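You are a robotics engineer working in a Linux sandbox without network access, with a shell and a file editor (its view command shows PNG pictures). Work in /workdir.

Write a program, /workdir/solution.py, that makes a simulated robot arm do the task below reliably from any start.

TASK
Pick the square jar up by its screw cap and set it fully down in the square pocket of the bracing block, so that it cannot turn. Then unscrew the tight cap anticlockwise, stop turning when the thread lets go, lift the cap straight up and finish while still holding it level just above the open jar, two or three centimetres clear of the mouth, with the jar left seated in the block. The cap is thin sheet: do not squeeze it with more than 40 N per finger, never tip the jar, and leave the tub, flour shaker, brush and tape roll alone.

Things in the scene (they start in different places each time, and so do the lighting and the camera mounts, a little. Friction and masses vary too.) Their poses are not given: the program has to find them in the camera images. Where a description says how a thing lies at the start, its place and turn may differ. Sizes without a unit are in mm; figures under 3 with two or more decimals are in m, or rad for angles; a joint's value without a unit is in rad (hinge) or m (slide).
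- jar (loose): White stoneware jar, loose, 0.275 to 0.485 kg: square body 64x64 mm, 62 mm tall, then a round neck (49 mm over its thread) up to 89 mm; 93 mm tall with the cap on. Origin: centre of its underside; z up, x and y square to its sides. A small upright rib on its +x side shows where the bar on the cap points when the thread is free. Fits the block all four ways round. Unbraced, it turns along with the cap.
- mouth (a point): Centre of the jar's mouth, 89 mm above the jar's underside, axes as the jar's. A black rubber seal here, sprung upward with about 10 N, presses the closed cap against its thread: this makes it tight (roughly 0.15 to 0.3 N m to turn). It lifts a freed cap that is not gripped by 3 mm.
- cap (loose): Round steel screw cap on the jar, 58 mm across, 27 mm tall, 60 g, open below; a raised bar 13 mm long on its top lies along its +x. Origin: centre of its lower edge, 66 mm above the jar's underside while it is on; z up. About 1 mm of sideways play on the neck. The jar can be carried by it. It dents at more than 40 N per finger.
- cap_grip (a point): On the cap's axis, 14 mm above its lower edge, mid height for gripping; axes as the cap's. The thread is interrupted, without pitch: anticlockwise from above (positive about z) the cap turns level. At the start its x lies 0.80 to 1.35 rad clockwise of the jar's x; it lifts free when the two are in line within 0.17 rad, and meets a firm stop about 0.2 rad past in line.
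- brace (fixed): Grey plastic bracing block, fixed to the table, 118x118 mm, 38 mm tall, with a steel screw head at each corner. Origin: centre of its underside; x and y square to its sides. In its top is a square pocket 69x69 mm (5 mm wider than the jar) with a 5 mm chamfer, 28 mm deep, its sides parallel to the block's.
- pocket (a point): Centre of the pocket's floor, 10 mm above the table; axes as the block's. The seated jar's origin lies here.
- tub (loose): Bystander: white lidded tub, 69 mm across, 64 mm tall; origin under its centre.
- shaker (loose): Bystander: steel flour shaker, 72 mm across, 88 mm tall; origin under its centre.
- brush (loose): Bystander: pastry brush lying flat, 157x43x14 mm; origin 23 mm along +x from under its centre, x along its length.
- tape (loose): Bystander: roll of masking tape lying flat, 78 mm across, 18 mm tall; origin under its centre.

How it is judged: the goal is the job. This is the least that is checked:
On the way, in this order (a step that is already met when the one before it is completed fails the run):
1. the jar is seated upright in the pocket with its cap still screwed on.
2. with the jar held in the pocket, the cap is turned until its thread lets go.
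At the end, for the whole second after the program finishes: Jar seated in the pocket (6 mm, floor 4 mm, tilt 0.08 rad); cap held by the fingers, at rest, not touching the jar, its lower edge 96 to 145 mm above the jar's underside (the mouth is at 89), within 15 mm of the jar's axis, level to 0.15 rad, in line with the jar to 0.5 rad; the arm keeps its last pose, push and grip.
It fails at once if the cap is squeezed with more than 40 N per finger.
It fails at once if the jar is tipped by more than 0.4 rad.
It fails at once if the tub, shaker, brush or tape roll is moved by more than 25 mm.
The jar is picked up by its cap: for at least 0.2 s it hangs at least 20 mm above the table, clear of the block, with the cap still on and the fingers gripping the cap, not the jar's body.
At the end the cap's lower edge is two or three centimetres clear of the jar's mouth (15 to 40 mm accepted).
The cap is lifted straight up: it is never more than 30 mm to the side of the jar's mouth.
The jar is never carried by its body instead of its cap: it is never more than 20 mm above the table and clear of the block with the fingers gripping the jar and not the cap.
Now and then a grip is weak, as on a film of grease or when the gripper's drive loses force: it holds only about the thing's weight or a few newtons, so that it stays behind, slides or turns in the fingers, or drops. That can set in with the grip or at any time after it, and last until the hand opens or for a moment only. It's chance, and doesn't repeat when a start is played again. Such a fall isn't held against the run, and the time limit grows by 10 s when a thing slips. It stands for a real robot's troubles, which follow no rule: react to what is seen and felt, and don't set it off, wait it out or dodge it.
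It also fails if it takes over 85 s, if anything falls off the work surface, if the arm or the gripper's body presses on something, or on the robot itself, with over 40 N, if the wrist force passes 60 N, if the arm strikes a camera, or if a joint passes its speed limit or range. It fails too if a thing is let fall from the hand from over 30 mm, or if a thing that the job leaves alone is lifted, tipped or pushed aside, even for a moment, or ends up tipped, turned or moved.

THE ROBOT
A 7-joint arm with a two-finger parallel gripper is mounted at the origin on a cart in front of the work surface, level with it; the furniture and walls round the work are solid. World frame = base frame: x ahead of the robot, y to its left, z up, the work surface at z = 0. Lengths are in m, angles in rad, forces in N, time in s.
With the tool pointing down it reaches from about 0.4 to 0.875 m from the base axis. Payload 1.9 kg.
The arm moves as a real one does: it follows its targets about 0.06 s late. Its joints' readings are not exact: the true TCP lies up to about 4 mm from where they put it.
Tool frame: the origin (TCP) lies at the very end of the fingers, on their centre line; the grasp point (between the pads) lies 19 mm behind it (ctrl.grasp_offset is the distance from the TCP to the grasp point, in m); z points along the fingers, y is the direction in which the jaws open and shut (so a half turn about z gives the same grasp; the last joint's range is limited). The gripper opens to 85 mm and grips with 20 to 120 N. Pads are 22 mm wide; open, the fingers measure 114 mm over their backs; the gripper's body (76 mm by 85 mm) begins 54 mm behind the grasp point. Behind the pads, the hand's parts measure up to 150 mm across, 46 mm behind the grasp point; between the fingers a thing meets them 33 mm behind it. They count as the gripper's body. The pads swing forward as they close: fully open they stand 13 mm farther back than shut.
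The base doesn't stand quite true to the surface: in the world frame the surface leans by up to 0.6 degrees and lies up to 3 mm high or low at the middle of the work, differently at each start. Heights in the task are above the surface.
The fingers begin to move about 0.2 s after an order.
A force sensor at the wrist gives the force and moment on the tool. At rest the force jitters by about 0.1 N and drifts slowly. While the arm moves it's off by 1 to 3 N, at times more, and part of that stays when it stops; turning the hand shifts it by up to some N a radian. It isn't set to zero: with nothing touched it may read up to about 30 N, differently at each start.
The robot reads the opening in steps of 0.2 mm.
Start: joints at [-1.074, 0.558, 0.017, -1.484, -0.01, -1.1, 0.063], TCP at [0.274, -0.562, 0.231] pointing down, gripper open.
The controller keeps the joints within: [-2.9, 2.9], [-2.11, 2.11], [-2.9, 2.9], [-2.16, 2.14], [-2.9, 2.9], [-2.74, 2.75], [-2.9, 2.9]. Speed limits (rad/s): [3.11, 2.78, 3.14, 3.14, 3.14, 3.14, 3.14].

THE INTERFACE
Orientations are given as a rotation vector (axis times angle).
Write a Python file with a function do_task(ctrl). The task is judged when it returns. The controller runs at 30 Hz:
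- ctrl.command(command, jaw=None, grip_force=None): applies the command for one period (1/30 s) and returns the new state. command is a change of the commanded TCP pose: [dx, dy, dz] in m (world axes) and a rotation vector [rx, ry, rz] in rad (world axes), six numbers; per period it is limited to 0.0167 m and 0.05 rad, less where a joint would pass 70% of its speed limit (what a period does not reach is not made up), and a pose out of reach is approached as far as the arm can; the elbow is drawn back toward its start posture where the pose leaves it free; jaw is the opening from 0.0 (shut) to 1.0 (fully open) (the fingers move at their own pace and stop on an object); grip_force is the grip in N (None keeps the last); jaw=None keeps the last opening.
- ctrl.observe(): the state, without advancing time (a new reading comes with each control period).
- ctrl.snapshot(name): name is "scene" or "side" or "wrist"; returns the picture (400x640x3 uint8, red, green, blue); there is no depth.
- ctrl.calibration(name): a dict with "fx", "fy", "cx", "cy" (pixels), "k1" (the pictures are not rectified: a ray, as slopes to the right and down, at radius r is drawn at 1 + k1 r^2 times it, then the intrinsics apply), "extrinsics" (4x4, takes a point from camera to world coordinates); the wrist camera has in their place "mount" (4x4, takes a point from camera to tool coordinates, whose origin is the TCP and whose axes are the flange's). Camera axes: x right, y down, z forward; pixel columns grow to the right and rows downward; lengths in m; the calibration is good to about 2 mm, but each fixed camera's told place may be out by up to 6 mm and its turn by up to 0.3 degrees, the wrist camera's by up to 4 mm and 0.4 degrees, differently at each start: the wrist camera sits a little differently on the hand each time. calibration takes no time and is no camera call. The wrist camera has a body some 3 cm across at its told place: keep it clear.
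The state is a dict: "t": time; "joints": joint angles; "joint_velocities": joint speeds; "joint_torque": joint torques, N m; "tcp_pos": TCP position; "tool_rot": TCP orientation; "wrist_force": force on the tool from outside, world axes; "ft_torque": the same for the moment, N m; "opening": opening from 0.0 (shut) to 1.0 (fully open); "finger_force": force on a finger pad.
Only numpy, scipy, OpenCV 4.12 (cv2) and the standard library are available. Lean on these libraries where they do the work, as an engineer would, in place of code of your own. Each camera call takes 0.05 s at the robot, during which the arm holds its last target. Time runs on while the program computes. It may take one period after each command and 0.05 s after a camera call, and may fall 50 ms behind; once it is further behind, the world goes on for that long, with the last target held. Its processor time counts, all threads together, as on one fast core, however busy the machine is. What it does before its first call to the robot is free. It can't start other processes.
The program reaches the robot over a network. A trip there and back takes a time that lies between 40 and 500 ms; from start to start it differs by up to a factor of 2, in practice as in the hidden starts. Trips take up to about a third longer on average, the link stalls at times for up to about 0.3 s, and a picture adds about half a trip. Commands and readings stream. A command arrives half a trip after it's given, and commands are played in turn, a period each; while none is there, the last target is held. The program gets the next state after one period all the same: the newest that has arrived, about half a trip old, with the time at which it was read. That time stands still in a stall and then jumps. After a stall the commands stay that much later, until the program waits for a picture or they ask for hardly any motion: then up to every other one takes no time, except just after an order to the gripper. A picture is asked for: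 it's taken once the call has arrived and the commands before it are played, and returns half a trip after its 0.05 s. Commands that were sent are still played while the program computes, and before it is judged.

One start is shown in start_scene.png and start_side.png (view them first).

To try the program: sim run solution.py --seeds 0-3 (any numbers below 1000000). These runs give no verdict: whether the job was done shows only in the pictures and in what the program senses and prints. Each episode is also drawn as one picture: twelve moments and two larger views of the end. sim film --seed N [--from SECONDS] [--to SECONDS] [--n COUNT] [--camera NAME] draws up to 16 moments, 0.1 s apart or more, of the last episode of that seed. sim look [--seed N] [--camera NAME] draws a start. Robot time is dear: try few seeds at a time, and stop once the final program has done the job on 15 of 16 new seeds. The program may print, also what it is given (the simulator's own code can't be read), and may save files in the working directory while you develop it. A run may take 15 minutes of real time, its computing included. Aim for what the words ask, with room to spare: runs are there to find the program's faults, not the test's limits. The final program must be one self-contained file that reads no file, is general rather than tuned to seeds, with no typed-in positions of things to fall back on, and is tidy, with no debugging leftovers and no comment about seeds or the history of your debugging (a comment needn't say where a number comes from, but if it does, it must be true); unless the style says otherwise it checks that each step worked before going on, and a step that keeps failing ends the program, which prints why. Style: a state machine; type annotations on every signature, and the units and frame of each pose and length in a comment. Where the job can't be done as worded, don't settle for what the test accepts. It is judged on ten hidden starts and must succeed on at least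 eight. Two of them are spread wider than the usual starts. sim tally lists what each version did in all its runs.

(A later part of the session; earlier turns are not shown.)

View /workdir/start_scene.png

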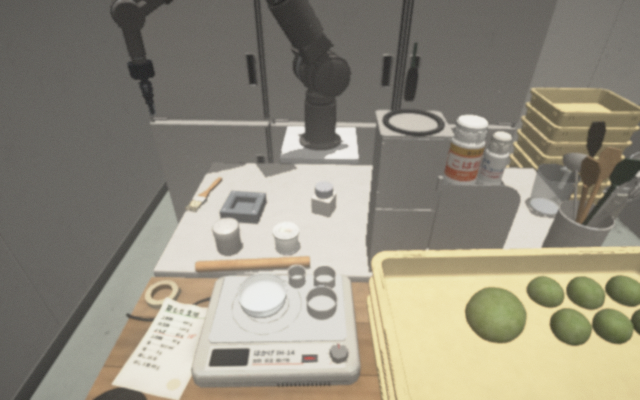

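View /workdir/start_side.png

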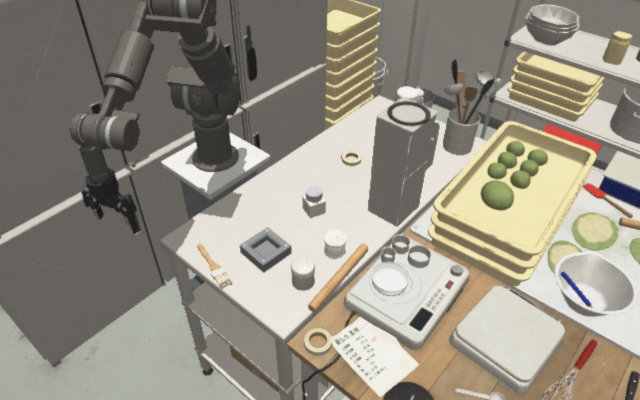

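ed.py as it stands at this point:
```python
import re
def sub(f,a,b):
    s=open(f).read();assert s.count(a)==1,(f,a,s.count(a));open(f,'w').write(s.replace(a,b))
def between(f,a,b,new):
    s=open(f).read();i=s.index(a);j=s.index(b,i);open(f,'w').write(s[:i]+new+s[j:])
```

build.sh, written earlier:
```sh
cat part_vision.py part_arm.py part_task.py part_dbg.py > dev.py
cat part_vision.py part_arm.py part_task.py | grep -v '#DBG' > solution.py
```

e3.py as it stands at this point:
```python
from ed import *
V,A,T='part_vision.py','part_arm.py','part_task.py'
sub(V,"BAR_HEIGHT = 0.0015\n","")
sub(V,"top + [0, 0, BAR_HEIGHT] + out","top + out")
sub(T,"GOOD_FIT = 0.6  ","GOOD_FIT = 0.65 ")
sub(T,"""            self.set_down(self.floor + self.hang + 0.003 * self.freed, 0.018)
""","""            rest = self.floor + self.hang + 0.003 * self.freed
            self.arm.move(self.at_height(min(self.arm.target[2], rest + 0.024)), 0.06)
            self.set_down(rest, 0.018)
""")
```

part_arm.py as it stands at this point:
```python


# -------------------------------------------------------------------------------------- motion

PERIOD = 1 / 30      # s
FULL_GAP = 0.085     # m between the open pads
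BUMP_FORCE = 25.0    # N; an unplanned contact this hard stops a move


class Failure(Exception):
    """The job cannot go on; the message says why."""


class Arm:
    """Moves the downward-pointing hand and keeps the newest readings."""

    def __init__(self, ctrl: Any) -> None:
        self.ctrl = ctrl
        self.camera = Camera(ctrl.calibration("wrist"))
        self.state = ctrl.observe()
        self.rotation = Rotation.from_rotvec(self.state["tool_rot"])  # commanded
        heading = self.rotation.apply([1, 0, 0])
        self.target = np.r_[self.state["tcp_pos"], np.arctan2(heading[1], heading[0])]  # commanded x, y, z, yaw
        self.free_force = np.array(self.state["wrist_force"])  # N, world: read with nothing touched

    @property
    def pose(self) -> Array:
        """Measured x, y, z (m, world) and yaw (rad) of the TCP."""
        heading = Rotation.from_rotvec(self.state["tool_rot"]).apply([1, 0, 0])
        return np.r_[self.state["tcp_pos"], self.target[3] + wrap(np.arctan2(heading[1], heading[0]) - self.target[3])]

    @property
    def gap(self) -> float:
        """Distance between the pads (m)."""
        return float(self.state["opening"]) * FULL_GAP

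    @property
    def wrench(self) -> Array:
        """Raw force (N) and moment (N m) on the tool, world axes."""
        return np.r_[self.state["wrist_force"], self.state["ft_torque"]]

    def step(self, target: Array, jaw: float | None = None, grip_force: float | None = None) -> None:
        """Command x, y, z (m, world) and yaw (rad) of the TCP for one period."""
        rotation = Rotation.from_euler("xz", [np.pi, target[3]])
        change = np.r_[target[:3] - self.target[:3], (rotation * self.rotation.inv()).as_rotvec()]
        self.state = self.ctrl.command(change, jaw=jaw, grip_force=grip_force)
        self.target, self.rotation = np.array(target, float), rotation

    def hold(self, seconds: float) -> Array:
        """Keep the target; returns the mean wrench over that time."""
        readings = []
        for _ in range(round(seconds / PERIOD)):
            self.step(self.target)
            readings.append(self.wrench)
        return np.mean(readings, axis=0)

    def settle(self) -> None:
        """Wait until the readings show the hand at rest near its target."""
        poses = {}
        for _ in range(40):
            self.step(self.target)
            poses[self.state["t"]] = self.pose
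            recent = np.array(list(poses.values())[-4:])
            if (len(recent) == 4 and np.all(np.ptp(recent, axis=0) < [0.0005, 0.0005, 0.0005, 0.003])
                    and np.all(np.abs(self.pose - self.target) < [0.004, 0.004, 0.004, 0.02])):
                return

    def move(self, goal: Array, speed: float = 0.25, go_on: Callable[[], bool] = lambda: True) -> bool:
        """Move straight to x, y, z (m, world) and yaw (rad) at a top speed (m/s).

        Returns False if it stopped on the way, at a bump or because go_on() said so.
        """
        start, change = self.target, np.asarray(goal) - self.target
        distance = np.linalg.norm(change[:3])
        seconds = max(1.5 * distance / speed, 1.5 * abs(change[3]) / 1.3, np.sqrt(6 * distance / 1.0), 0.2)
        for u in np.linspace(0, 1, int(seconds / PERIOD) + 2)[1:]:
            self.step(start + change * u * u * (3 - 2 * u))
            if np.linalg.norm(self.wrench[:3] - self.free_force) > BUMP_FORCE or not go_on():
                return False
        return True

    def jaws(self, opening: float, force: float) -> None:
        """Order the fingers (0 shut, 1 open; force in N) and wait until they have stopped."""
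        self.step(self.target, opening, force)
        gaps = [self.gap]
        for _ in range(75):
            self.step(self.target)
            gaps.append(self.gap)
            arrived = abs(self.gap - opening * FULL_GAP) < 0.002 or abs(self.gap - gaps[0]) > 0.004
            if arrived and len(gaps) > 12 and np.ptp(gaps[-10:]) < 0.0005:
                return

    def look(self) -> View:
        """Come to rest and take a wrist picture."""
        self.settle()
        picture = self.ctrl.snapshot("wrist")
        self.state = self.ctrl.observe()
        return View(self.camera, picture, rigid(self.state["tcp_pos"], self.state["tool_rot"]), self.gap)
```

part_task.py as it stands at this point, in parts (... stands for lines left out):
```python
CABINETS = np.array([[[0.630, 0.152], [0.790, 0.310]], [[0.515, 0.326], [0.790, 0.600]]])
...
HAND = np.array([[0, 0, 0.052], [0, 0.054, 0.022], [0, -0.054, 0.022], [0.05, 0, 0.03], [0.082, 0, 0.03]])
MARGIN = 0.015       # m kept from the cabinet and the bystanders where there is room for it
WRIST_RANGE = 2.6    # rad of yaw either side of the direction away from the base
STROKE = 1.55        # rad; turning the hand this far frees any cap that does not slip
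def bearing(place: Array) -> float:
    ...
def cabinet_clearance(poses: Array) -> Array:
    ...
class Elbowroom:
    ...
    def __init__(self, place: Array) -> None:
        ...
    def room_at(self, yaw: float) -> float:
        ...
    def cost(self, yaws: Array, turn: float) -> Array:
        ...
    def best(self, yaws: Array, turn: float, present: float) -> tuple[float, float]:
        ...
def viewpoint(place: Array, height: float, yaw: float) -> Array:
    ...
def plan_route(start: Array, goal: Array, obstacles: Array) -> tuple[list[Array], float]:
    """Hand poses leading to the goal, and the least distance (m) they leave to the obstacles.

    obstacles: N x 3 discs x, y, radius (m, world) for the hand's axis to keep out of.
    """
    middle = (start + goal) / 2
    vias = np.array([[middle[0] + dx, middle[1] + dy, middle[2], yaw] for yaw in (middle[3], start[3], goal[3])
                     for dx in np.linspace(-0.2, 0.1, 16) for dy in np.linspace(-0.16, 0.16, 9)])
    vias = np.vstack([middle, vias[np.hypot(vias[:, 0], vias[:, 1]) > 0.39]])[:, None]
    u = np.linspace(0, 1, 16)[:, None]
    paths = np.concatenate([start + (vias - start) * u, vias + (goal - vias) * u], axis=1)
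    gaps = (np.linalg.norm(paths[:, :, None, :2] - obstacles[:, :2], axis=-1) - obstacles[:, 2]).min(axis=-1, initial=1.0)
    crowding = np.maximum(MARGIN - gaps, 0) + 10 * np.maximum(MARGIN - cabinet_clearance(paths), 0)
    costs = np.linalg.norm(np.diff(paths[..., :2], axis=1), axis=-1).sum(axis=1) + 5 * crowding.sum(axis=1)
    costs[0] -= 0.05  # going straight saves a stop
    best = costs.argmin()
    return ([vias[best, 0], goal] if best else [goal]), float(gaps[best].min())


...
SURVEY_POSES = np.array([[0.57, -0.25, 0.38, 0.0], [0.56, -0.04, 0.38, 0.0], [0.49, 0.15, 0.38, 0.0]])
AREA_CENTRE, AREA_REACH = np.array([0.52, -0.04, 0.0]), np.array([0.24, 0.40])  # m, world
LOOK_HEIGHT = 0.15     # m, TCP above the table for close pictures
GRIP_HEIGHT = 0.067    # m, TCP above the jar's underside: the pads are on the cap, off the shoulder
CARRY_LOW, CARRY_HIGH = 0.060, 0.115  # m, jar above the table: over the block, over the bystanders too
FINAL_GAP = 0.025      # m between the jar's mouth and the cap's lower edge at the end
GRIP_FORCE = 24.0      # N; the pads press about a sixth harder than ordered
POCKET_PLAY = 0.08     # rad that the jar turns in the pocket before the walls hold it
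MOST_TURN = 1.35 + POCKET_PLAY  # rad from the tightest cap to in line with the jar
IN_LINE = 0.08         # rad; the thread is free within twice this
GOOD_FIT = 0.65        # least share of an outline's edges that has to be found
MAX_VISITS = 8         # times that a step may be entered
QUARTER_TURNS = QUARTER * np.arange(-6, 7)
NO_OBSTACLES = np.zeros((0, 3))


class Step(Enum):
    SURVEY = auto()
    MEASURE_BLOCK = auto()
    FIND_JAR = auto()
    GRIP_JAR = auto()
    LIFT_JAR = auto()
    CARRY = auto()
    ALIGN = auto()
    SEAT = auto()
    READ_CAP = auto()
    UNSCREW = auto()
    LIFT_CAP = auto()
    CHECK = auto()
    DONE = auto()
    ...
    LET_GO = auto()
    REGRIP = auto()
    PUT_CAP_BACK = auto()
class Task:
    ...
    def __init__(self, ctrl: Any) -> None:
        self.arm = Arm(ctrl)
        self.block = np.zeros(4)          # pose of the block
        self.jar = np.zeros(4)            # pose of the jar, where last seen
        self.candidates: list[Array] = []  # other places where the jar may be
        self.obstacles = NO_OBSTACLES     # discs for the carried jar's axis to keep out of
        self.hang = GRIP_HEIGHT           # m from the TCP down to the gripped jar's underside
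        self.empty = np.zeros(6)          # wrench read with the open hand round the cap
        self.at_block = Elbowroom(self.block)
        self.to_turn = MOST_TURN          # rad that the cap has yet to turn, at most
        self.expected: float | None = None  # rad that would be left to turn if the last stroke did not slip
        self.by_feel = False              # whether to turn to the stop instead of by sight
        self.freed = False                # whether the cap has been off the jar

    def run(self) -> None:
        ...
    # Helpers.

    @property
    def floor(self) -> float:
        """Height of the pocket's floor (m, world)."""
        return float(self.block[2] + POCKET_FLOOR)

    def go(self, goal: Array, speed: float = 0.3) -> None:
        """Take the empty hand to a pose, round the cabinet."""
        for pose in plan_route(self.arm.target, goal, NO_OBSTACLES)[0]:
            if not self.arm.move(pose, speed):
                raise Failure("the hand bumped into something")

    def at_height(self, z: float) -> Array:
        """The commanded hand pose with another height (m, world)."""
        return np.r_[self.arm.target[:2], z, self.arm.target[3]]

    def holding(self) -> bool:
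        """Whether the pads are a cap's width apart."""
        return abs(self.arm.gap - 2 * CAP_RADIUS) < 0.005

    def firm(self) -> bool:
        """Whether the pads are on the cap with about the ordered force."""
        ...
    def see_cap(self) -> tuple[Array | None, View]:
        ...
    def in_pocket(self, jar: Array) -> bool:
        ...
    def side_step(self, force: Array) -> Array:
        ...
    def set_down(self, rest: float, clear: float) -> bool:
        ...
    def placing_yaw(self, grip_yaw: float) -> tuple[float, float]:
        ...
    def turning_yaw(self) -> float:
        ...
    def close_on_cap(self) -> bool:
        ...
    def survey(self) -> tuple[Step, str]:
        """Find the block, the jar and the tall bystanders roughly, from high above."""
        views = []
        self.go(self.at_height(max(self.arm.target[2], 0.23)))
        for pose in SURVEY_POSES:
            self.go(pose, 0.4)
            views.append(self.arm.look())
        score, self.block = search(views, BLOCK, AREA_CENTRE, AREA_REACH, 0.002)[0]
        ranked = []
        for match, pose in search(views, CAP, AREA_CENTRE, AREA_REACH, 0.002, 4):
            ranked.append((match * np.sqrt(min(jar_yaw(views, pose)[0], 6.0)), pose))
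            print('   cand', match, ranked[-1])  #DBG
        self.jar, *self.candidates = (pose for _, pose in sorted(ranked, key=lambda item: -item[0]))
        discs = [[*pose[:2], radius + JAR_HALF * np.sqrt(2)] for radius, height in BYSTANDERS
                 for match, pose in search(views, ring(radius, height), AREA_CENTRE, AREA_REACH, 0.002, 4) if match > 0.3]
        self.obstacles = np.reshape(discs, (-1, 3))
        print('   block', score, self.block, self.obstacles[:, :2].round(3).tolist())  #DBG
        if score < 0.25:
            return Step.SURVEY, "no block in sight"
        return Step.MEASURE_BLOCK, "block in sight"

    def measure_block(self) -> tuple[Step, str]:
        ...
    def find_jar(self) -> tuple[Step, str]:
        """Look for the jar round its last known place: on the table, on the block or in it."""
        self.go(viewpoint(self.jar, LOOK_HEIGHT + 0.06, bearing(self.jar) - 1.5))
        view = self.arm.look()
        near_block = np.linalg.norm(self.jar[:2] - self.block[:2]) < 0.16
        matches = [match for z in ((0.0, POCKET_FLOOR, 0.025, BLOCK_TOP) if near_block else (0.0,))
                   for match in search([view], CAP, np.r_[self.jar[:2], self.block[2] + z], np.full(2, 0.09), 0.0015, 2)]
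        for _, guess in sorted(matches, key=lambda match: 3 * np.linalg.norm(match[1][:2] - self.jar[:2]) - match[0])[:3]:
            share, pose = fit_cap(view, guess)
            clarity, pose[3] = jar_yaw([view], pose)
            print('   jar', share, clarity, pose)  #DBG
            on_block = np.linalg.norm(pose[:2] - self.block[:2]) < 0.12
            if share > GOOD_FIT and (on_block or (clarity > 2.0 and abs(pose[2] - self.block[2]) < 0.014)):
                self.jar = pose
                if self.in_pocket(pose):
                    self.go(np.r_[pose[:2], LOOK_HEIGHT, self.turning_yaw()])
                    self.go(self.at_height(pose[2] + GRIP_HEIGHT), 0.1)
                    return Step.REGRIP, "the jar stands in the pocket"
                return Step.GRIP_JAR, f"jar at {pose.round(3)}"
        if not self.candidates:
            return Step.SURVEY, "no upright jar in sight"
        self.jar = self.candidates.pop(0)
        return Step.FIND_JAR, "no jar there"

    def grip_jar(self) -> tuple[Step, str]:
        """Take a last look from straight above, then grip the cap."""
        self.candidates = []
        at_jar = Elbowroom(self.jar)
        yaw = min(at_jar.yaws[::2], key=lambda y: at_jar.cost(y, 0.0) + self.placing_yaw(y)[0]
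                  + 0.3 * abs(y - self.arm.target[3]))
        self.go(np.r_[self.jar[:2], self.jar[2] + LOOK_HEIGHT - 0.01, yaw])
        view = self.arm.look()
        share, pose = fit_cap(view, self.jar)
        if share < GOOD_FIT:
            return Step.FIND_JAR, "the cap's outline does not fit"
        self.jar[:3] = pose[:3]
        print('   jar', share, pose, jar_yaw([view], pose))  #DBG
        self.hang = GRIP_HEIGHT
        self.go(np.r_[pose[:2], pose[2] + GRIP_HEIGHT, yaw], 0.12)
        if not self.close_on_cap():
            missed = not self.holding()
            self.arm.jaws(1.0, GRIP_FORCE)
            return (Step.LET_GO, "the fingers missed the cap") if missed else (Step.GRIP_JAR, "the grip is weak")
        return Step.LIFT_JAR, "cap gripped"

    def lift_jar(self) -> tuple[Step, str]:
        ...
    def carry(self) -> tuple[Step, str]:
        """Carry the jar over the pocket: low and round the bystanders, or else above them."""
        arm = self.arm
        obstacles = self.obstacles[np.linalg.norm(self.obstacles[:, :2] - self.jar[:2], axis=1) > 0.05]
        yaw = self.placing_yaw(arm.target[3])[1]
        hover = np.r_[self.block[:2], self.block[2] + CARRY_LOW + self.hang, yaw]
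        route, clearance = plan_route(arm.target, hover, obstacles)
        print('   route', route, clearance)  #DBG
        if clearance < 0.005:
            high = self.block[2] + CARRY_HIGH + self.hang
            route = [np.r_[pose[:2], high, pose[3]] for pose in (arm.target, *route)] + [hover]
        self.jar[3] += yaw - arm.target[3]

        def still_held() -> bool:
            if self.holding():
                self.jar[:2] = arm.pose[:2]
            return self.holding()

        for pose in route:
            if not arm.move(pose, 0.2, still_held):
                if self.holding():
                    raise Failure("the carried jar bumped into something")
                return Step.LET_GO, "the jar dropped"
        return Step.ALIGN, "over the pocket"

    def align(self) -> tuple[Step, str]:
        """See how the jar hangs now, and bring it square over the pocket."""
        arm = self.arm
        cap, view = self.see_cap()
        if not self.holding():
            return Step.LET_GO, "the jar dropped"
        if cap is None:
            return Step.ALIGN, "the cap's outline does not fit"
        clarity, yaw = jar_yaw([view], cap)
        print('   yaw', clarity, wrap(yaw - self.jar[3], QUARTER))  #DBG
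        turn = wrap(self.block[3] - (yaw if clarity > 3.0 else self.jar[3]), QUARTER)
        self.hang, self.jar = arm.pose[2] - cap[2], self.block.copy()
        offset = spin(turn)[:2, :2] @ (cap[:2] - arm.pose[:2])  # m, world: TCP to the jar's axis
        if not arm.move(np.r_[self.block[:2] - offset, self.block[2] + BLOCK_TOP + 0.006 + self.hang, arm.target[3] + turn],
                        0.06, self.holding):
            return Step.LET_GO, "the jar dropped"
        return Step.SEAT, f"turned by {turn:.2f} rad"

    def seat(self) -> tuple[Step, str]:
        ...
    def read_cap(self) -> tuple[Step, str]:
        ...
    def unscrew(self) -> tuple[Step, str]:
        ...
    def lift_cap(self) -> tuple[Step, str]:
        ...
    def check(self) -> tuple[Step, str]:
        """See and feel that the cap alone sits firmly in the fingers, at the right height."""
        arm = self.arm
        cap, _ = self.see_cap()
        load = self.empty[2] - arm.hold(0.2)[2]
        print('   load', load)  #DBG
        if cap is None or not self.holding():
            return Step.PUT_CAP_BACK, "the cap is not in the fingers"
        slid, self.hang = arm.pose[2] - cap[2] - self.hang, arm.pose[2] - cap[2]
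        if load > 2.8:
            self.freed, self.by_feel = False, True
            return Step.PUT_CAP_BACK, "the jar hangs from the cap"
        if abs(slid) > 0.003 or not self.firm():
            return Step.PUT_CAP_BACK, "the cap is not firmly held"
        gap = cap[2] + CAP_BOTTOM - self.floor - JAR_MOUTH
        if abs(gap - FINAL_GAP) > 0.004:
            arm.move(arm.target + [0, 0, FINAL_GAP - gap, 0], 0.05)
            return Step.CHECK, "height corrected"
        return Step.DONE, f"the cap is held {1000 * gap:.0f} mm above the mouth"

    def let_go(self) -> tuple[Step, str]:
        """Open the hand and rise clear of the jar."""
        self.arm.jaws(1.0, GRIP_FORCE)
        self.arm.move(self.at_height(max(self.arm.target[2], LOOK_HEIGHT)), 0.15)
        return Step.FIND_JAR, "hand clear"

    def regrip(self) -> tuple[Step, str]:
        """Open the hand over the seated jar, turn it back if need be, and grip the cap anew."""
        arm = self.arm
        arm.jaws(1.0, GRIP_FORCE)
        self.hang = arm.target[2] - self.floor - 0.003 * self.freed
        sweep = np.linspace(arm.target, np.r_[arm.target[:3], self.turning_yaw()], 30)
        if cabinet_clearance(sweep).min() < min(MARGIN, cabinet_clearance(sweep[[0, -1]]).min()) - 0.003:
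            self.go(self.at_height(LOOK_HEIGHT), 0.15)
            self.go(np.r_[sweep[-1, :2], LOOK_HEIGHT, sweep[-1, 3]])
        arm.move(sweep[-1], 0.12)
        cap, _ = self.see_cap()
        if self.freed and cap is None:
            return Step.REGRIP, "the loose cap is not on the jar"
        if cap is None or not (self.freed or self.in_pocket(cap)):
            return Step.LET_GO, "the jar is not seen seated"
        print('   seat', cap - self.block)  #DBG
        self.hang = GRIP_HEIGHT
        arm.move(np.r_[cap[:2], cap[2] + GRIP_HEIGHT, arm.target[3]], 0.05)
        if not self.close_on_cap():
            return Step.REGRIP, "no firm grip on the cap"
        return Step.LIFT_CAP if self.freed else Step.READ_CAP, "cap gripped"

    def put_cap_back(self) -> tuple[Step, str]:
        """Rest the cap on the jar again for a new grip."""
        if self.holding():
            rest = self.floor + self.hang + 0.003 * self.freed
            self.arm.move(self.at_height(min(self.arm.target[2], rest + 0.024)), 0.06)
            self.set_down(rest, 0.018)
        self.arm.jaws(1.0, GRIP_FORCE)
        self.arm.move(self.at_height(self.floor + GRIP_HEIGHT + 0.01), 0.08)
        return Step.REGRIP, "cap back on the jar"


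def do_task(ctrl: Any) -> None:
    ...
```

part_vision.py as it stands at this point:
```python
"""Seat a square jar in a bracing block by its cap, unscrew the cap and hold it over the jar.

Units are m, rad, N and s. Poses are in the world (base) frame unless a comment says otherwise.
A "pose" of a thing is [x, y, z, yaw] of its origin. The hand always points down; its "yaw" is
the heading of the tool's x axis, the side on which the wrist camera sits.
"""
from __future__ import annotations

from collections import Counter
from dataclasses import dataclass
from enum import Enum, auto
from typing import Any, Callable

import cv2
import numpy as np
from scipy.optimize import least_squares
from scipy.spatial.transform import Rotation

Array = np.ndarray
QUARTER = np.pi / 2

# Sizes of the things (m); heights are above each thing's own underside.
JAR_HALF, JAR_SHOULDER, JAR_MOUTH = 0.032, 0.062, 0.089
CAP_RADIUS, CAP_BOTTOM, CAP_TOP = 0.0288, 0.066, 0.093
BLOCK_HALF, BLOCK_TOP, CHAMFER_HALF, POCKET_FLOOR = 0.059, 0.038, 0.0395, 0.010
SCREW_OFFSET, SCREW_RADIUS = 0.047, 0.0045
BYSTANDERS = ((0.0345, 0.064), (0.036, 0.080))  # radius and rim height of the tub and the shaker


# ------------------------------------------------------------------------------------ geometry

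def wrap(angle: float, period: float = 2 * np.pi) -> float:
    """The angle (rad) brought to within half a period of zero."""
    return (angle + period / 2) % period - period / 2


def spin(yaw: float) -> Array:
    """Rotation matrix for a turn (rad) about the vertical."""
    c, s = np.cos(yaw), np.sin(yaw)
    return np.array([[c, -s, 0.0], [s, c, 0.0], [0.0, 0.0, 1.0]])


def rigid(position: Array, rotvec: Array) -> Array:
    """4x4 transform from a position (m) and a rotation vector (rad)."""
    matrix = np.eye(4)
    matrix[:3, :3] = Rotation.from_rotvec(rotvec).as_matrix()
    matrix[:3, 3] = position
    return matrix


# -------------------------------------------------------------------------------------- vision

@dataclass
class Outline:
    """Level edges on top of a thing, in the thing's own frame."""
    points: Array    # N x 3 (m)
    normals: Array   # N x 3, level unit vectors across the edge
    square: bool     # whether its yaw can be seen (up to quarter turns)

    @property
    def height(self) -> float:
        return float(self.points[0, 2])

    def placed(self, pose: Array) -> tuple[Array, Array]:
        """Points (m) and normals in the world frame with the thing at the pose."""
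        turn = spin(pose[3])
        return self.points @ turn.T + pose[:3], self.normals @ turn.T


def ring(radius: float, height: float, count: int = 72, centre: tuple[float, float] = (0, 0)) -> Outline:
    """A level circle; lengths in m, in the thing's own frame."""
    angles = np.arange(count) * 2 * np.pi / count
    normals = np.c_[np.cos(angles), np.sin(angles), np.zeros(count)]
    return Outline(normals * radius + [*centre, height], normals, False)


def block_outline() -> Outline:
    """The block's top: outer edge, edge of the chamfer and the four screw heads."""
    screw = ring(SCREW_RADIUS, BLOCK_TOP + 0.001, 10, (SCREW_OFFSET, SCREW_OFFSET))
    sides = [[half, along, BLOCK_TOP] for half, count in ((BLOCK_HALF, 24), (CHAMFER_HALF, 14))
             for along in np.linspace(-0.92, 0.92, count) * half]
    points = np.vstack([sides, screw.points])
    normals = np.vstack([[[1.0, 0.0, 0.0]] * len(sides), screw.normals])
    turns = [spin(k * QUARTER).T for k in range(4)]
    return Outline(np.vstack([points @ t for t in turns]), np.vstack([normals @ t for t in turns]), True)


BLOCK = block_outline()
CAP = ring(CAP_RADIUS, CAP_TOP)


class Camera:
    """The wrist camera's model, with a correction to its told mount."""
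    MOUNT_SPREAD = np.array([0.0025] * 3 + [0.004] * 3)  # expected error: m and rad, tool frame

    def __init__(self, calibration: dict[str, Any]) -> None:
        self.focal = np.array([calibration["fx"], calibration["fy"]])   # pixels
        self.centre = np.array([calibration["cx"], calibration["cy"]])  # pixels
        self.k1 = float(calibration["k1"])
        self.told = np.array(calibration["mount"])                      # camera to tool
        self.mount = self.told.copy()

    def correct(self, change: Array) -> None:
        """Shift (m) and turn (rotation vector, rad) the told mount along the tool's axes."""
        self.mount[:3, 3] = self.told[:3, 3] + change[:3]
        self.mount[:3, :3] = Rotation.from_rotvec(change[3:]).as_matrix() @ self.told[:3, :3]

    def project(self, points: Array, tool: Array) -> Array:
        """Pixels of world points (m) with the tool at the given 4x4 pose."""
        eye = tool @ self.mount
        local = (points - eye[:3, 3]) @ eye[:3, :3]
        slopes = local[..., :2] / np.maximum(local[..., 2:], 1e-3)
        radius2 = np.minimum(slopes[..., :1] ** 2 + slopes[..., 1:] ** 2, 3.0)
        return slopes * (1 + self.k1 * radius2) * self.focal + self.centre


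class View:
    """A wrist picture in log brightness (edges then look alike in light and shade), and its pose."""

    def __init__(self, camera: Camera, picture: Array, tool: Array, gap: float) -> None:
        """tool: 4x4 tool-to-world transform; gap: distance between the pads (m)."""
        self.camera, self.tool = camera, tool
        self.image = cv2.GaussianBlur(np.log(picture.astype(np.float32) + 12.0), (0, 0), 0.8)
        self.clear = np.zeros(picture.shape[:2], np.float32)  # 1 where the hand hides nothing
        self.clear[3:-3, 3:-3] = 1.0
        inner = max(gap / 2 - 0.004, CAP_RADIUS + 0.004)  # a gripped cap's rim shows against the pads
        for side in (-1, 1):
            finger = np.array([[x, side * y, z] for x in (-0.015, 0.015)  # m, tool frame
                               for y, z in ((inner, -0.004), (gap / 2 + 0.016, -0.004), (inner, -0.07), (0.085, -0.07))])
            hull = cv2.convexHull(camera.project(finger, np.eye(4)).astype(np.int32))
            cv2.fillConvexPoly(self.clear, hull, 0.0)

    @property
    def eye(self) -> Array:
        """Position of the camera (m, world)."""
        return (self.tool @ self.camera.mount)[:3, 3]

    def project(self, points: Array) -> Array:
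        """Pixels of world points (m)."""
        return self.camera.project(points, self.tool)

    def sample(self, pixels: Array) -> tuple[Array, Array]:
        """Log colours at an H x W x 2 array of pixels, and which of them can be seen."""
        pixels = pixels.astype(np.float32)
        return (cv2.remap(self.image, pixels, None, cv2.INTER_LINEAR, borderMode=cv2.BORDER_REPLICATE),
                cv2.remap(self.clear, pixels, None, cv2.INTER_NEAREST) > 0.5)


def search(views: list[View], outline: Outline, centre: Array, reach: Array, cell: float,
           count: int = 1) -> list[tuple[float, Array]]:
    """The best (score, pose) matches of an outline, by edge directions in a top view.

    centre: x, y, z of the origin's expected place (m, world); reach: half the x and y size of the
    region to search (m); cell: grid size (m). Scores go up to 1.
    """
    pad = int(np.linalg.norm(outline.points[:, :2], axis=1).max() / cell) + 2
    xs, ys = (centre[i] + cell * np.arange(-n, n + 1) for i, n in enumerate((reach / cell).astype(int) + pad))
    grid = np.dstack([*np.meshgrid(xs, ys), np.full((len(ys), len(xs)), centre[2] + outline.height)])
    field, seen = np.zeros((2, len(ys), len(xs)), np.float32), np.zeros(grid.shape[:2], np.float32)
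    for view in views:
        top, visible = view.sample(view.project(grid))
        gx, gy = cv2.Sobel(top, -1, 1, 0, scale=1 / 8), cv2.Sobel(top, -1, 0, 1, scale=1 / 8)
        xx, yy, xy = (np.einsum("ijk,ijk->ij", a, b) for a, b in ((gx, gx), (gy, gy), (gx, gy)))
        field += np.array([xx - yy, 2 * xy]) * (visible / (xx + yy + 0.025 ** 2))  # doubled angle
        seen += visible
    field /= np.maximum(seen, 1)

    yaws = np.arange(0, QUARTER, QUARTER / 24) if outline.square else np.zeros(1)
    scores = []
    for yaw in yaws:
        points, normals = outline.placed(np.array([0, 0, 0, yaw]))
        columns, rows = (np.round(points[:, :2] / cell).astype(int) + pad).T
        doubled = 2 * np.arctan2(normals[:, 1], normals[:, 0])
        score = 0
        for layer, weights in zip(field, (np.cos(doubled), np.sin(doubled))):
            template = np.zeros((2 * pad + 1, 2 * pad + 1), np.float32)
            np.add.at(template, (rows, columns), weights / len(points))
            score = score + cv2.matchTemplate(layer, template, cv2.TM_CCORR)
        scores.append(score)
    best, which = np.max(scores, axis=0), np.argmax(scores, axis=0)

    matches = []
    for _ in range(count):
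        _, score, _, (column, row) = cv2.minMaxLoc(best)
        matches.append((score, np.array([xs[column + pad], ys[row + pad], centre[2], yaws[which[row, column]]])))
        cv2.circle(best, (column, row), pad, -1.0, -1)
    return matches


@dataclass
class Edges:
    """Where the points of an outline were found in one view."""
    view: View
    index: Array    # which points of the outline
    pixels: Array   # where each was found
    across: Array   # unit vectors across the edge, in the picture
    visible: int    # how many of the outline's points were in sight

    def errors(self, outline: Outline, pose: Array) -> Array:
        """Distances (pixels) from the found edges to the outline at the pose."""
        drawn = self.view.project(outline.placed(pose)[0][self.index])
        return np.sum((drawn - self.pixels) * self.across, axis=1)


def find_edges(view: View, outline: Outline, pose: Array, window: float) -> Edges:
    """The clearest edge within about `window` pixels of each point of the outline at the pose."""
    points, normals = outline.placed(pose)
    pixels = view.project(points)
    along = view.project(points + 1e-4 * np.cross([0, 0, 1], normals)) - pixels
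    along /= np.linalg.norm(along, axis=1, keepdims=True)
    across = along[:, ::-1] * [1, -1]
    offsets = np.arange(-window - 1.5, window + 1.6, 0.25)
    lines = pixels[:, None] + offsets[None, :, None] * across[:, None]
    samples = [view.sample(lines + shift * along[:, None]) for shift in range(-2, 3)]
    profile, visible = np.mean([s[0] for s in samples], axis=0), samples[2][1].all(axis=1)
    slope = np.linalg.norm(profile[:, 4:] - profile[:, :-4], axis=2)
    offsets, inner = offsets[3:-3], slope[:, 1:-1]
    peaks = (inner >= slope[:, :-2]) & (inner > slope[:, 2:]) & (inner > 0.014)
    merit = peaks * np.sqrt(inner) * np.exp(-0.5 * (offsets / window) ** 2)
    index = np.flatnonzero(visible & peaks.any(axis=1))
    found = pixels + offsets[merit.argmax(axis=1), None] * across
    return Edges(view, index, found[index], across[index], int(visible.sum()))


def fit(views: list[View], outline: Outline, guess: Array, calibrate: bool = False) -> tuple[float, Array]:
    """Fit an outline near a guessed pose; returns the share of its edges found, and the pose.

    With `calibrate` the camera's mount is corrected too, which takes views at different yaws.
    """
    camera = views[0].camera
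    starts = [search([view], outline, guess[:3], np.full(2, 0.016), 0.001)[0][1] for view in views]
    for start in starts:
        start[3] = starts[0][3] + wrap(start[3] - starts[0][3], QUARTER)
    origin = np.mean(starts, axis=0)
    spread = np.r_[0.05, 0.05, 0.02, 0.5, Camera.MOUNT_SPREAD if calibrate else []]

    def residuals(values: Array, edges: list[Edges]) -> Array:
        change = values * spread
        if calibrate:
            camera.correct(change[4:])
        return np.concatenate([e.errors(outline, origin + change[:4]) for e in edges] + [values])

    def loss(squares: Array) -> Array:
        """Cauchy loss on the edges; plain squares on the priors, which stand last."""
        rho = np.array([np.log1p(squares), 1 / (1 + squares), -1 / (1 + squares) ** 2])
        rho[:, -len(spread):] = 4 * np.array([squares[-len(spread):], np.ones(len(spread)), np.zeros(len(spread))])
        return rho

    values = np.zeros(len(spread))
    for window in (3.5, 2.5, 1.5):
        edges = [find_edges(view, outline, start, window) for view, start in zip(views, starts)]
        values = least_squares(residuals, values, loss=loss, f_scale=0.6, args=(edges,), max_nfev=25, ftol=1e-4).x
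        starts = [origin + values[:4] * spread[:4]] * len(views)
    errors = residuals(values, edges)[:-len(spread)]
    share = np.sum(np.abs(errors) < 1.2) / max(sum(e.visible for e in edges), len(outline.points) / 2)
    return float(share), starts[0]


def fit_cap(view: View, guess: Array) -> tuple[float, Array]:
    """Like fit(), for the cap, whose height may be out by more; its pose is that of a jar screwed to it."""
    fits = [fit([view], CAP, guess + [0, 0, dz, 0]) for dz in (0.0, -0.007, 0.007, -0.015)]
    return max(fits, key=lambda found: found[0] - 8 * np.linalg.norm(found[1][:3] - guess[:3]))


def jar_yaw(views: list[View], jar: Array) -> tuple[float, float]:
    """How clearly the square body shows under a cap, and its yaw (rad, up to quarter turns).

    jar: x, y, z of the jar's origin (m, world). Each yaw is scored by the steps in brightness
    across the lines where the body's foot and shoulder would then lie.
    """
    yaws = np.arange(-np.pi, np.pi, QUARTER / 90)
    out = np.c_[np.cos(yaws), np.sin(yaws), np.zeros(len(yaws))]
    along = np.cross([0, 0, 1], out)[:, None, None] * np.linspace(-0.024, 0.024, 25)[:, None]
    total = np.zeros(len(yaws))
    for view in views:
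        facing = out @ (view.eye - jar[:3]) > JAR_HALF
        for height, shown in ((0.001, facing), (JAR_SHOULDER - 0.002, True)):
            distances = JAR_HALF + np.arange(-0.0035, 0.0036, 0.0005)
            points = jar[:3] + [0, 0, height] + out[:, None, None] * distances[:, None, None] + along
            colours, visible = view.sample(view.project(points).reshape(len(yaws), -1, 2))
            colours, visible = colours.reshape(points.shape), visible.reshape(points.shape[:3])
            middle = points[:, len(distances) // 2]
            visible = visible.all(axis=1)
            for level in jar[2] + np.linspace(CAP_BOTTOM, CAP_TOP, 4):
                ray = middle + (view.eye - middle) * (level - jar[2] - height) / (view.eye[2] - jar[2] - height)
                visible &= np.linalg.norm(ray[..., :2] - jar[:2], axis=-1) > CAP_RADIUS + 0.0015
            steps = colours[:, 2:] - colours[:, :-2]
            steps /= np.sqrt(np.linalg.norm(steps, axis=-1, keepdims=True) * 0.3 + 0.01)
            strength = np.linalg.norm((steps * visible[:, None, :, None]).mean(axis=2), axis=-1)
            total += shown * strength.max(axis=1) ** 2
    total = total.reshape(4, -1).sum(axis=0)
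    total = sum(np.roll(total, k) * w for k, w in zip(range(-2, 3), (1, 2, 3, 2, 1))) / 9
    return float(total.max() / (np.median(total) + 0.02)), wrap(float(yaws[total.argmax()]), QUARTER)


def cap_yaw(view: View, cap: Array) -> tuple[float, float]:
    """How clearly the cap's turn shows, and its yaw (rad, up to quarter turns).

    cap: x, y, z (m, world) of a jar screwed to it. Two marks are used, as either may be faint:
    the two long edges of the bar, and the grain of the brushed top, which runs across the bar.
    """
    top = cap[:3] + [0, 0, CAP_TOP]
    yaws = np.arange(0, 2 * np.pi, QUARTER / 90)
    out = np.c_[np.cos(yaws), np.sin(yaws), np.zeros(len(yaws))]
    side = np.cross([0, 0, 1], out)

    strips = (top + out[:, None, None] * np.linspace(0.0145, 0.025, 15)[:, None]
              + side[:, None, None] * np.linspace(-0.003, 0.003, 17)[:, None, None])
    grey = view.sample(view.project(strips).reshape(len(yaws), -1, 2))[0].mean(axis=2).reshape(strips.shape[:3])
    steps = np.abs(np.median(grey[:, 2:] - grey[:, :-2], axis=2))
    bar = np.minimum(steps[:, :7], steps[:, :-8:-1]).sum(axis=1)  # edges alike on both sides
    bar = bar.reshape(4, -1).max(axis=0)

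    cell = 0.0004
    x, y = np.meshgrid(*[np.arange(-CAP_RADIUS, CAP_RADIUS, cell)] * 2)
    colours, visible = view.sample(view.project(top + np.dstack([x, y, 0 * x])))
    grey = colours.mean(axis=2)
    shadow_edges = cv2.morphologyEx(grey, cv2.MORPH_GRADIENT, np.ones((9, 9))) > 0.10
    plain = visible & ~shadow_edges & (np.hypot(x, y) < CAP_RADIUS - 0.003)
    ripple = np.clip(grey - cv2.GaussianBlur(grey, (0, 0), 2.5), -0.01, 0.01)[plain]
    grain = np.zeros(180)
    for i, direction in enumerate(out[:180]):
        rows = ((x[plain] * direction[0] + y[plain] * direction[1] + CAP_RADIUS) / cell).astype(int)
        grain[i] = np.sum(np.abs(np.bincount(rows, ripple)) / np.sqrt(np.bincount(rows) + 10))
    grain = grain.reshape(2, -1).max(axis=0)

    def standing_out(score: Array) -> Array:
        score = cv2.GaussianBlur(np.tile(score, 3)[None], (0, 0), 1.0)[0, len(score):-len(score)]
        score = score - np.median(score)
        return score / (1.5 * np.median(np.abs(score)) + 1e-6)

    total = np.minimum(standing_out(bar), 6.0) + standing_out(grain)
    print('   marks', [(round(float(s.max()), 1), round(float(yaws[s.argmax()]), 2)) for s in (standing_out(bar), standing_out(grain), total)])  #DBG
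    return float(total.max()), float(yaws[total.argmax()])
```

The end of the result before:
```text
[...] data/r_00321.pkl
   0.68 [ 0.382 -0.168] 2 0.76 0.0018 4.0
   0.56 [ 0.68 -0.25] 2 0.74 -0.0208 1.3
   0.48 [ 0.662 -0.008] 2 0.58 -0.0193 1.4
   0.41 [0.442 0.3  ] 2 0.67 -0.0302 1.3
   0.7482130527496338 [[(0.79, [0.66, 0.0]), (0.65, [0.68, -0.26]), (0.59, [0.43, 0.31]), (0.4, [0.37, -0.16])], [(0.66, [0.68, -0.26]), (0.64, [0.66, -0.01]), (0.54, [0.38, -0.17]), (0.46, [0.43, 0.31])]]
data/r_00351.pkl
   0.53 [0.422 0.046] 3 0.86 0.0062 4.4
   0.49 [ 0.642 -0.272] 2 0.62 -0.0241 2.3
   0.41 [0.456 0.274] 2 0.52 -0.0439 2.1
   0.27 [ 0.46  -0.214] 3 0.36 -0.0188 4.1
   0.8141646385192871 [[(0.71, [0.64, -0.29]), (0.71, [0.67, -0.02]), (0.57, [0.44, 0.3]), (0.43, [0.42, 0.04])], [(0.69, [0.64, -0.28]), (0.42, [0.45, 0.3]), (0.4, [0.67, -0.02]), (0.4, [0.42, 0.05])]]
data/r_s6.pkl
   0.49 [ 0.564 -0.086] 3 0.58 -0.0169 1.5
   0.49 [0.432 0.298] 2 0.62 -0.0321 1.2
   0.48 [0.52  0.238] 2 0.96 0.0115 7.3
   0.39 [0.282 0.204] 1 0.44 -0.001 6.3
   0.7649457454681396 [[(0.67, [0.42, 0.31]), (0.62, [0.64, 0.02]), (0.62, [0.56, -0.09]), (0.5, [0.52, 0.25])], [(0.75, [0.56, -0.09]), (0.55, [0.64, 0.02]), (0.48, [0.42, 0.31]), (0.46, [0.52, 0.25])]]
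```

```bash
cd /workdir; cat > e4.py <<'E'
from ed import *
V,A,T='part_vision.py','part_arm.py','part_task.py'
between(A,"        for u in np.linspace(0, 1, int(seconds","    def jaws(",'''        for u in np.linspace(0, 1, int(seconds / PERIOD) + 2)[1:]:
            stride = start + change * u * u * (3 - 2 * u) - self.target
            self.step(self.target + stride)
            if np.linalg.norm(self.wrench[:3] - self.free_force) > BUMP_FORCE:
                return False
            if not go_on():
                for share in (0.8, 0.6, 0.4, 0.2):
                    self.step(self.target + share * stride)
                return False
        return True

''')
sub(T,"""    crowding = np.maximum(MARGIN - gaps, 0) + 10 * np.maximum(MARGIN - cabinet_clearance(paths), 0)
""","""    margin = min(MARGIN, cabinet_clearance(np.array([start, goal])).min())
    crowding = np.maximum(MARGIN - gaps, 0) + 10 * np.maximum(margin - cabinet_clearance(paths), 0)
""")
between(T,"    def go(","    def at_height",'''    def go(self, goal: Array, speed: float = 0.3) -> None:
        """Take the empty hand to a pose above all things, round the cabinets."""
        for pose in plan_route(self.arm.target, goal, NO_OBSTACLES)[0]:
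            self.go_straight(pose, speed)

    def go_straight(self, goal: Array, speed: float) -> None:
        """Take the empty hand straight to a pose at a top speed (m/s)."""
        if not self.arm.move(goal, speed):
            raise Failure("the hand bumped into something")

''')
sub(T,"        self.go(self.at_height(max(self.arm.target[2], 0.23)))\n","")
sub(T,"self.go(self.at_height(pose[2] + GRIP_HEIGHT), 0.1)","self.go_straight(self.at_height(pose[2] + GRIP_HEIGHT), 0.1)")
sub(T,"self.go(np.r_[pose[:2], pose[2] + GRIP_HEIGHT, yaw], 0.12)","self.go_straight(np.r_[pose[:2], pose[2] + GRIP_HEIGHT, yaw], 0.12)")
sub(T,"self.go(self.at_height(LOOK_HEIGHT), 0.15)","self.go_straight(self.at_height(LOOK_HEIGHT), 0.15)")
sub(T,"        arm.move(sweep[-1], 0.12)\n","        self.go_straight(sweep[-1], 0.12)\n")
sub(T,"        arm.move(np.r_[cap[:2], cap[2] + GRIP_HEIGHT, arm.target[3]], 0.05)\n","        self.go_straight(np.r_[cap[:2], cap[2] + GRIP_HEIGHT, arm.target[3]], 0.05)\n")
sub(T,"self.arm.move(self.at_height(max(self.arm.target[2], LOOK_HEIGHT)), 0.15)","self.go_straight(self.at_height(max(self.arm.target[2], LOOK_HEIGHT)), 0.15)")
sub(T,"self.arm.move(self.at_height(self.floor + GRIP_HEIGHT + 0.01), 0.08)","self.go_straight(self.at_height(self.floor + GRIP_HEIGHT + 0.01), 0.08)")
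sub(T,"""        self.go(np.r_[self.jar[:2], self.jar[2] + LOOK_HEIGHT - 0.01, yaw])
""","""        above = np.r_[self.jar[:2], self.jar[2] + LOOK_HEIGHT - 0.01, yaw]
        if self.arm.target[2] < above[2]:
            self.go_straight(self.at_height(above[2]), 0.15)
        self.go(above)
""")
between(T,"        ranked = []","        print('   block', score",'''        caps = search(views, CAP, AREA_CENTRE, AREA_REACH, 0.002, 4)
        caps.sort(key=lambda match: -match[0] * jar_likeness(views, match[1]))
        print('   cand', [(round(m * jar_likeness(views, p), 2)) for m, p in caps])  #DBG
        self.jar, *self.candidates = (pose for _, pose in caps)
        discs = [[*pose[:2], radius + JAR_HALF * np.sqrt(2)] for radius, height in BYSTANDERS
                 for match, pose in search(views, ring(radius, height), AREA_CENTRE, AREA_REACH, 0.002, 4)
                 if match > 0.4 and np.linalg.norm(pose[:2] - self.block[:2]) > BLOCK_HALF]
        self.obstacles = np.reshape(discs, (-1, 3))
''')
sub(V,"def cap_yaw(",'''def jar_likeness(views: list[View], guess: Array) -> float:
    """How much a round thing is like the jar: a rim of the cap's size and height, on a square body."""
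    views = [view for view in views if view.sample(view.project(CAP.placed(guess)[0])[None])[1].mean() > 0.7]
    if not views:
        return 0.0
    share, pose = fit(views, CAP, guess)
    return float(share ** 3 * np.exp(-(pose[2] / 0.03) ** 2) * np.sqrt(min(jar_yaw(views, pose)[0], 6.0)))


def cap_yaw(''')
sub(T,"        self.obstacles = NO_OBSTACLES ","        self.carried = False              # whether the jar has left its first place\n        self.obstacles = NO_OBSTACLES ")
sub(T,"near_block = np.linalg.norm","near_block = self.carried and np.linalg.norm")
sub(T,"on_block = np.linalg.norm(pose[:2] - self.block[:2]) < 0.12","on_block = near_block and np.linalg.norm(pose[:2] - self.block[:2]) < 0.085")
between(T,"        if clearance < 0.005:","    def align(",'''        low = clearance > 0.005
        if not low:
            high = self.block[2] + CARRY_HIGH + self.hang
            route = [np.r_[pose[:2], high, pose[3]] for pose in (arm.target, *route)] + [hover]
        self.jar[3] += yaw - arm.target[3]
        self.carried = True

        def go_on() -> bool:
            """A weakening grip is a reason to stop only where the jar can be stood on the table."""
            if not self.holding():
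                return False
            self.jar[:2] = arm.pose[:2]
            return self.firm() or not low or np.linalg.norm(arm.target[:2] - self.block[:2]) < 0.16

        for pose in route:
            if not arm.move(pose, 0.2, go_on):
                if self.holding():
                    self.set_down(self.block[2] + self.hang, CARRY_LOW / 2)
                    self.jar[:2] = arm.pose[:2]
                return Step.LET_GO, "the grip gave way or the jar bumped into something"
        return Step.ALIGN, "over the pocket"

''')
sub(T,"""        if abs(slid) > 0.003 or not self.firm():
""","""        if (abs(slid) > 0.003 or not self.firm()) and arm.state["t"] < LAST_REGRIP:
""")
sub(T,"MAX_VISITS =","LAST_REGRIP = 68.0     # s; later there is no time to put a lifted cap back for a new grip\nMAX_VISITS =")
E
python3 e4.py; sh build.sh
cat > part_inj.py <<'E'

_cur=[None,0]
def _wrapstep(name):
    f=getattr(Task,name)
    def g(self):
        _cur[0]=name;_cur[1]=0
        return f(self)
    setattr(Task,name,g)
for _s in Step:
    if _s is not Step.DONE:_wrapstep(_s.name.lower())
_c0=_Rec.command;_act={}
def _cmd(s,cmd,jaw=None,grip_force=None):
    _cur[1]+=1
    for f in FAULTS:
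        if f[0]==_cur[0] and _cur[1]==f[1] and f not in _act:_act[f]=0;print('INJECT',f)
    fake=False;ff=None
    for f in _act:
        k=_act[f];_act[f]+=1
        if f[2]=='ff':
            if k<f[3]:ff=5.
            continue
        if k==0:jaw=.71
        if k==f[3]:jaw=0.
        if k<f[3]+25:fake=True
    r=dict(_c0(s,cmd,jaw,grip_force))
    if fake and r['opening']>.62:r['opening']=.667;r['finger_force']=28.
    if ff:r['finger_force']=ff
    return r
_Rec.command=_cmd
E
inj(){ (cat dev.py; echo "FAULTS=$2"; cat part_inj.py) > inj.py; sim run inj.py --seeds $1 | grep -v -e cand -e '   block'| cut -c1-150; }
sim run dev.py --seeds 2 | cut -c1-150
inj 30 "[('carry',22,'drop',10),('unscrew',25,'drop',25)]"
inj 31 "[('align',5,'drop',10),('check',2,'drop',10)]"
```

```text
seed 2: ran (44.72 s, 1.33 s of it while the program computed)
  peaks (forces smoothed over 0.04 s; joint_speed as a share of its limit): {'wrist_N': 19.91, 'joint_speed': 0.35}
  printed:
    key 00250
      0.0 s  SURVEY: start
       cand [1.45, 0.16, 0.04, 0.02]
       block 0.7187660336494446 [ 0.464  -0.174   0.      1.0472] [[0.634, -0.062], [0.648, -0.252], [0.46, 0.33], [0.566, 0.176], [0.644, -0.252], [0
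      7.8 s  MEASURE_BLOCK: block in sight
       block 0.9869451697127938 [ 0.4706 -0.1711 -0.0017  1.0768] [ 0.0025 -0.0008 -0.    ] 1.55
     15.0 s  FIND_JAR: block at [ 0.471 -0.171 -0.002  1.077]
       jar 1.0 7.027704952127919 [ 0.5733  0.1679 -0.0016  0.1047]
     18.1 s  GRIP_JAR: jar at [ 0.573  0.168 -0.002  0.105]
       jar 0.9861111111111112 [ 0.573   0.1678  0.0004 -0.    ] (9.145402367982308, 0.10471975511965859)
     22.8 s  LIFT_JAR: cap gripped
       cap 0.9322033898305084 [ 0.0004  0.0005 -0.0675  0.7554]
       weight 3.2834792610486225
     24.7 s  CARRY: the jar hangs from the cap, 3.3 N
       route [array([ 0.4706, -0.1711,  0.1263, -1.3538])] 0.04426158272734415
     27.4 s  ALIGN: over the pocket
       cap 0.9666666666666667 [ 0.0004  0.0002 -0.0677  1.3542]
       yaw 4.2453437766601505 0.005344049136463247
     28.8 s  SEAT: turned by -0.01 rad
       down -0.000794454642632933 -0.0030781918238126094 [-0.5402  0.4325  4.811   0.087   0.1047  0.0013]
     34.5 s  READ_CAP: the jar rests on the pocket's floor
       cap 0.9666666666666667 [ 0.0004  0.0002 -0.0677  1.3578]
       marks [(171.7, 0.02), (15.1, 1.54), (21.1, 1.54)]
     35.1 s  UNSCREW: 1.19 rad to go
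     38.1 s  READ_CAP: turned by 1.19 rad
       cap 0.9672131147540983 [ 0.0002  0.0006 -0.0673  0.1678]
       marks [(11.0, 1.22), (15.7, 1.15), (21.7, 1.15)]
     39.2 s  LIFT_CAP: the cap is in line with the jar to 0.00 rad
       load 0.9443542465823711 [-0.5549  0.6271 -1.0003  0.0909  0.1961 -0.0333]
     42.3 s  CHECK: cap lifted
       cap 0.9508196721311475 [ 0.0001  0.0007 -0.0674  0.1679]
       load 0.5632147190757095
     43.2 s  DONE: the cap is held 27 mm above the mouth
    max finger 30.03345482284203
seed 2 drawn, picture: /workdir/pics/film_15_2.png
1 run
seed 30: ran (69.88 s, 2.33 s of it while the program computed)
  peaks (forces smoothed over 0.04 s; joint_speed as a share of its limit): {'wrist_N': 13.78, 'joint_speed': 0.38}
  printed:
    key 00277
      0.0 s  SURVEY: start
      8.3 s  MEASURE_BLOCK: block in sight
     16.3 s  FIND_JAR: block at [ 0.542 -0.086 -0.001  0.111]
       jar 1.0 7.579634756994147 [ 0.4599  0.091  -0.0036 -0.1571]
     19.6 s  GRIP_JAR: jar at [ 0.46   0.091 -0.004 -0.157]
       jar 0.9444444444444444 [ 0.46    0.0914 -0.0025 -0.0033] (9.775094754420358, -0.17453292519944874)
     24.1 s  LIFT_JAR: cap gripped
       cap 0.9 [-0.0006  0.0011 -0.0693  1.2859]
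       weight 3.8431115132320306
     26.3 s  CARRY: the jar hangs from the cap, 3.8 N
       route [array([ 0.5424, -0.0865,  0.1279, -1.0167])] 0.04806634863406328
    INJECT ('carry', 22, 'drop', 10)
     27.8 s  ALIGN: over the pocket
       cap 0.7333333333333333 [ 0.0113  0.0082 -0.0817  1.0137]
     28.8 s  LET_GO: the jar dropped
     30.6 s  FIND_JAR: hand clear
       jar 1.0 4.540152909862523 [ 0.5132 -0.036   0.0347 -0.0175]
     32.5 s  GRIP_JAR: jar at [ 0.513 -0.036  0.035 -0.017]
       jar 1.0 [ 0.5147 -0.0366  0.0362  0.0005] (7.756404038242003, 0.0)
     37.2 s  LIFT_JAR: cap gripped
       cap 0.9833333333333333 [-0.0003  0.0013 -0.0684  1.6301]
       weight 4.0325319895775555
     39.2 s  CARRY: the jar hangs from the cap, 4.0 N
       route [array([ 0.5424, -0.0865,  0.1277, -1.5018])] 0.04834987779723399
     40.0 s  ALIGN: over the pocket
       cap 0.9666666666666667 [-0.0003  0.0012 -0.0684  1.5019]
       yaw 9.462524374571176 -0.006142351168958893
     41.6 s  SEAT: turned by 0.01 rad
       down -0.0007617742829765378 -0.0026917603678881658 [-0.3787 -0.6796  3.4869 -0.0507 -0.088  -0.0154]
     47.6 s  READ_CAP: the jar rests on the pocket's floor
       cap 0.9666666666666667 [-0.0004  0.0011 -0.0682  1.4943]
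       marks [(14.8, 0.84), (23.4, 0.84), (29.4, 0.84)]
     48.3 s  UNSCREW: 0.92 rad to go
    INJECT ('unscrew', 25, 'drop', 25)
     50.7 s  READ_CAP: turned by 0.92 rad
       cap 0.9482758620689655 [-0.0001 -0.0002 -0.0651  0.5751]
       marks [(8.2, 1.41), (16.9, 1.34), (22.5, 1.33)]
     52.2 s  REGRIP: the cap turned in the fingers, 0.44 rad to go
       cap 0.9861111111111112 [-0.0003 -0.0003 -0.0686  0.5776]
       seat [ 0.0001 -0.0019  0.0092 -0.1115]
     56.0 s  READ_CAP: cap gripped
       cap 0.9333333333333333 [-0.0005  0.0001 -0.0683  0.5773]
       marks [(6.5, 1.33), (27.4, 1.33), (33.4, 1.33)]
     56.6 s  UNSCREW: 0.44 rad to go
     56.9 s  REGRIP: the grip gave way
       cap 1.0 [-0.0009  0.0002 -0.0681  0.558 ]
       seat [-0.0006 -0.0021  0.0091 -0.111 ]
     60.6 s  READ_CAP: cap gripped
       cap 0.9661016949152542 [-0.0001 -0.0002 -0.0679  0.558 ]
       marks [(8.6, 1.33), (16.4, 1.33), (22.4, 1.33)]
     61.3 s  UNSCREW: 0.44 rad to go
     62.9 s  READ_CAP: turned by 0.44 rad
       cap 0.864406779661017 [-0.0001 -0.0001 -0.068   0.1225]
       marks [(12.4, 1.13), (10.9, 0.19), (16.9, 0.19)]
     63.7 s  LIFT_CAP: the cap is in line with the jar to -0.00 rad
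       load 0.5976929081464935 [-0.8915 -0.0562 -0.489   0.0584  0.278   0.111 ]
     66.8 s  CHECK: cap lifted
       cap 0.864406779661017 [-0.0001 -0.0002 -0.0681  0.1232]
       load 0.6682379470546014
     68.2 s  DONE: the cap is held 27 mm above the mouth
    max finger 30.76712733716704
seed 30 drawn, picture: /workdir/pics/film_16_30.png
1 run
seed 31: ran (74.33 s, 2.98 s of it while the program computed)
  peaks (forces smoothed over 0.04 s; joint_speed as a share of its limit): {'wrist_N': 7.64, 'joint_speed': 0.36}
  printed:
    key 00237
      0.0 s  SURVEY: start
      8.5 s  MEASURE_BLOCK: block in sight
     16.4 s  FIND_JAR: block at [0.551 0.106 0.003 1.534]
       jar 0.9305555555555556 10.704704989514 [ 0.4012 -0.2243 -0.0011  0.0349]
     20.0 s  GRIP_JAR: jar at [ 0.401 -0.224 -0.001  0.035]
       jar 1.0 [ 0.4018 -0.2245 -0.0012 -0.0037] (10.78654786935951, 0.034906585039886195)
     24.7 s  LIFT_JAR: cap gripped
       cap 0.9827586206896551 [ 0.0005 -0.0011 -0.067   2.0298]
       weight 4.448639269140523
     26.9 s  CARRY: the jar hangs from the cap, 4.4 N
       route [array([ 0.5507,  0.1061,  0.1302, -2.1019])] 0.060056570756238076
     29.7 s  ALIGN: over the pocket
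    INJECT ('align', 5, 'drop', 10)
       cap 0.49056603773584906 [ 0.0026 -0.0009 -0.0578  2.1013]
     30.9 s  LET_GO: the jar dropped
     31.8 s  FIND_JAR: hand clear
       jar 0.625 10.260443284606131 [ 0.5552  0.0815  0.0161 -0.0349]
       jar 0.6944444444444444 15.731144390058315 [ 0.5529  0.0778  0.0369 -0.0349]
     34.6 s  GRIP_JAR: jar at [ 0.553  0.078  0.037 -0.035]
     36.5 s  FIND_JAR: the cap's outline does not fit
       jar 0.6666666666666666 17.211869328315093 [ 0.5565  0.0786  0.0147 -0.0524]
     38.2 s  GRIP_JAR: jar at [ 0.556  0.079  0.015 -0.052]
     40.1 s  FIND_JAR: the cap's outline does not fit
       jar 0.7361111111111112 13.785035495717883 [ 0.554   0.0836 -0.0001 -0.0349]
     42.5 s  GRIP_JAR: jar at [ 0.554  0.084 -0.    -0.035]
     44.6 s  FIND_JAR: the cap's outline does not fit
       jar 0.6944444444444444 17.5938609493535 [ 0.5564  0.081   0.017  -0.0524]
     46.6 s  GRIP_JAR: jar at [ 0.556  0.081  0.017 -0.052]
       jar 0.7083333333333334 [ 0.5512  0.0762  0.0215 -0.0001] (22.553844419379292, -0.03490658503990396)
     53.3 s  LET_GO: the fingers missed the cap
     54.4 s  FIND_JAR: hand clear
       jar 0.6666666666666666 17.820782459262706 [ 0.5561  0.08    0.0146 -0.0349]
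     56.2 s  GRIP_JAR: jar at [ 0.556  0.08   0.015 -0.035]
       jar 0.6666666666666666 [ 0.5522  0.0825 -0.0026 -0.0004] (19.663616277165676, -0.03490658503990396)
     63.3 s  LET_GO: the fingers missed the cap
     64.6 s  FIND_JAR: hand clear
       jar 0.6805555555555556 14.381688278631385 [ 0.5567  0.0814  0.0162 -0.0349]
     66.5 s  GRIP_JAR: jar at [ 0.557  0.081  0.016 -0.035]
     68.5 s  FIND_JAR: the cap's outline does not fit
       jar 0.6527777777777778 19.20108502386822 [ 0.5569  0.0818  0.0149 -0.0349]
     70.7 s  GRIP_JAR: jar at [ 0.557  0.082  0.015 -0.035]
    Gave up: FIND_JAR keeps being needed (the cap's outline does not fit)
    max finger 28.308248659595847
seed 31 drawn, picture: /workdir/pics/film_17_31.png
1 run
```

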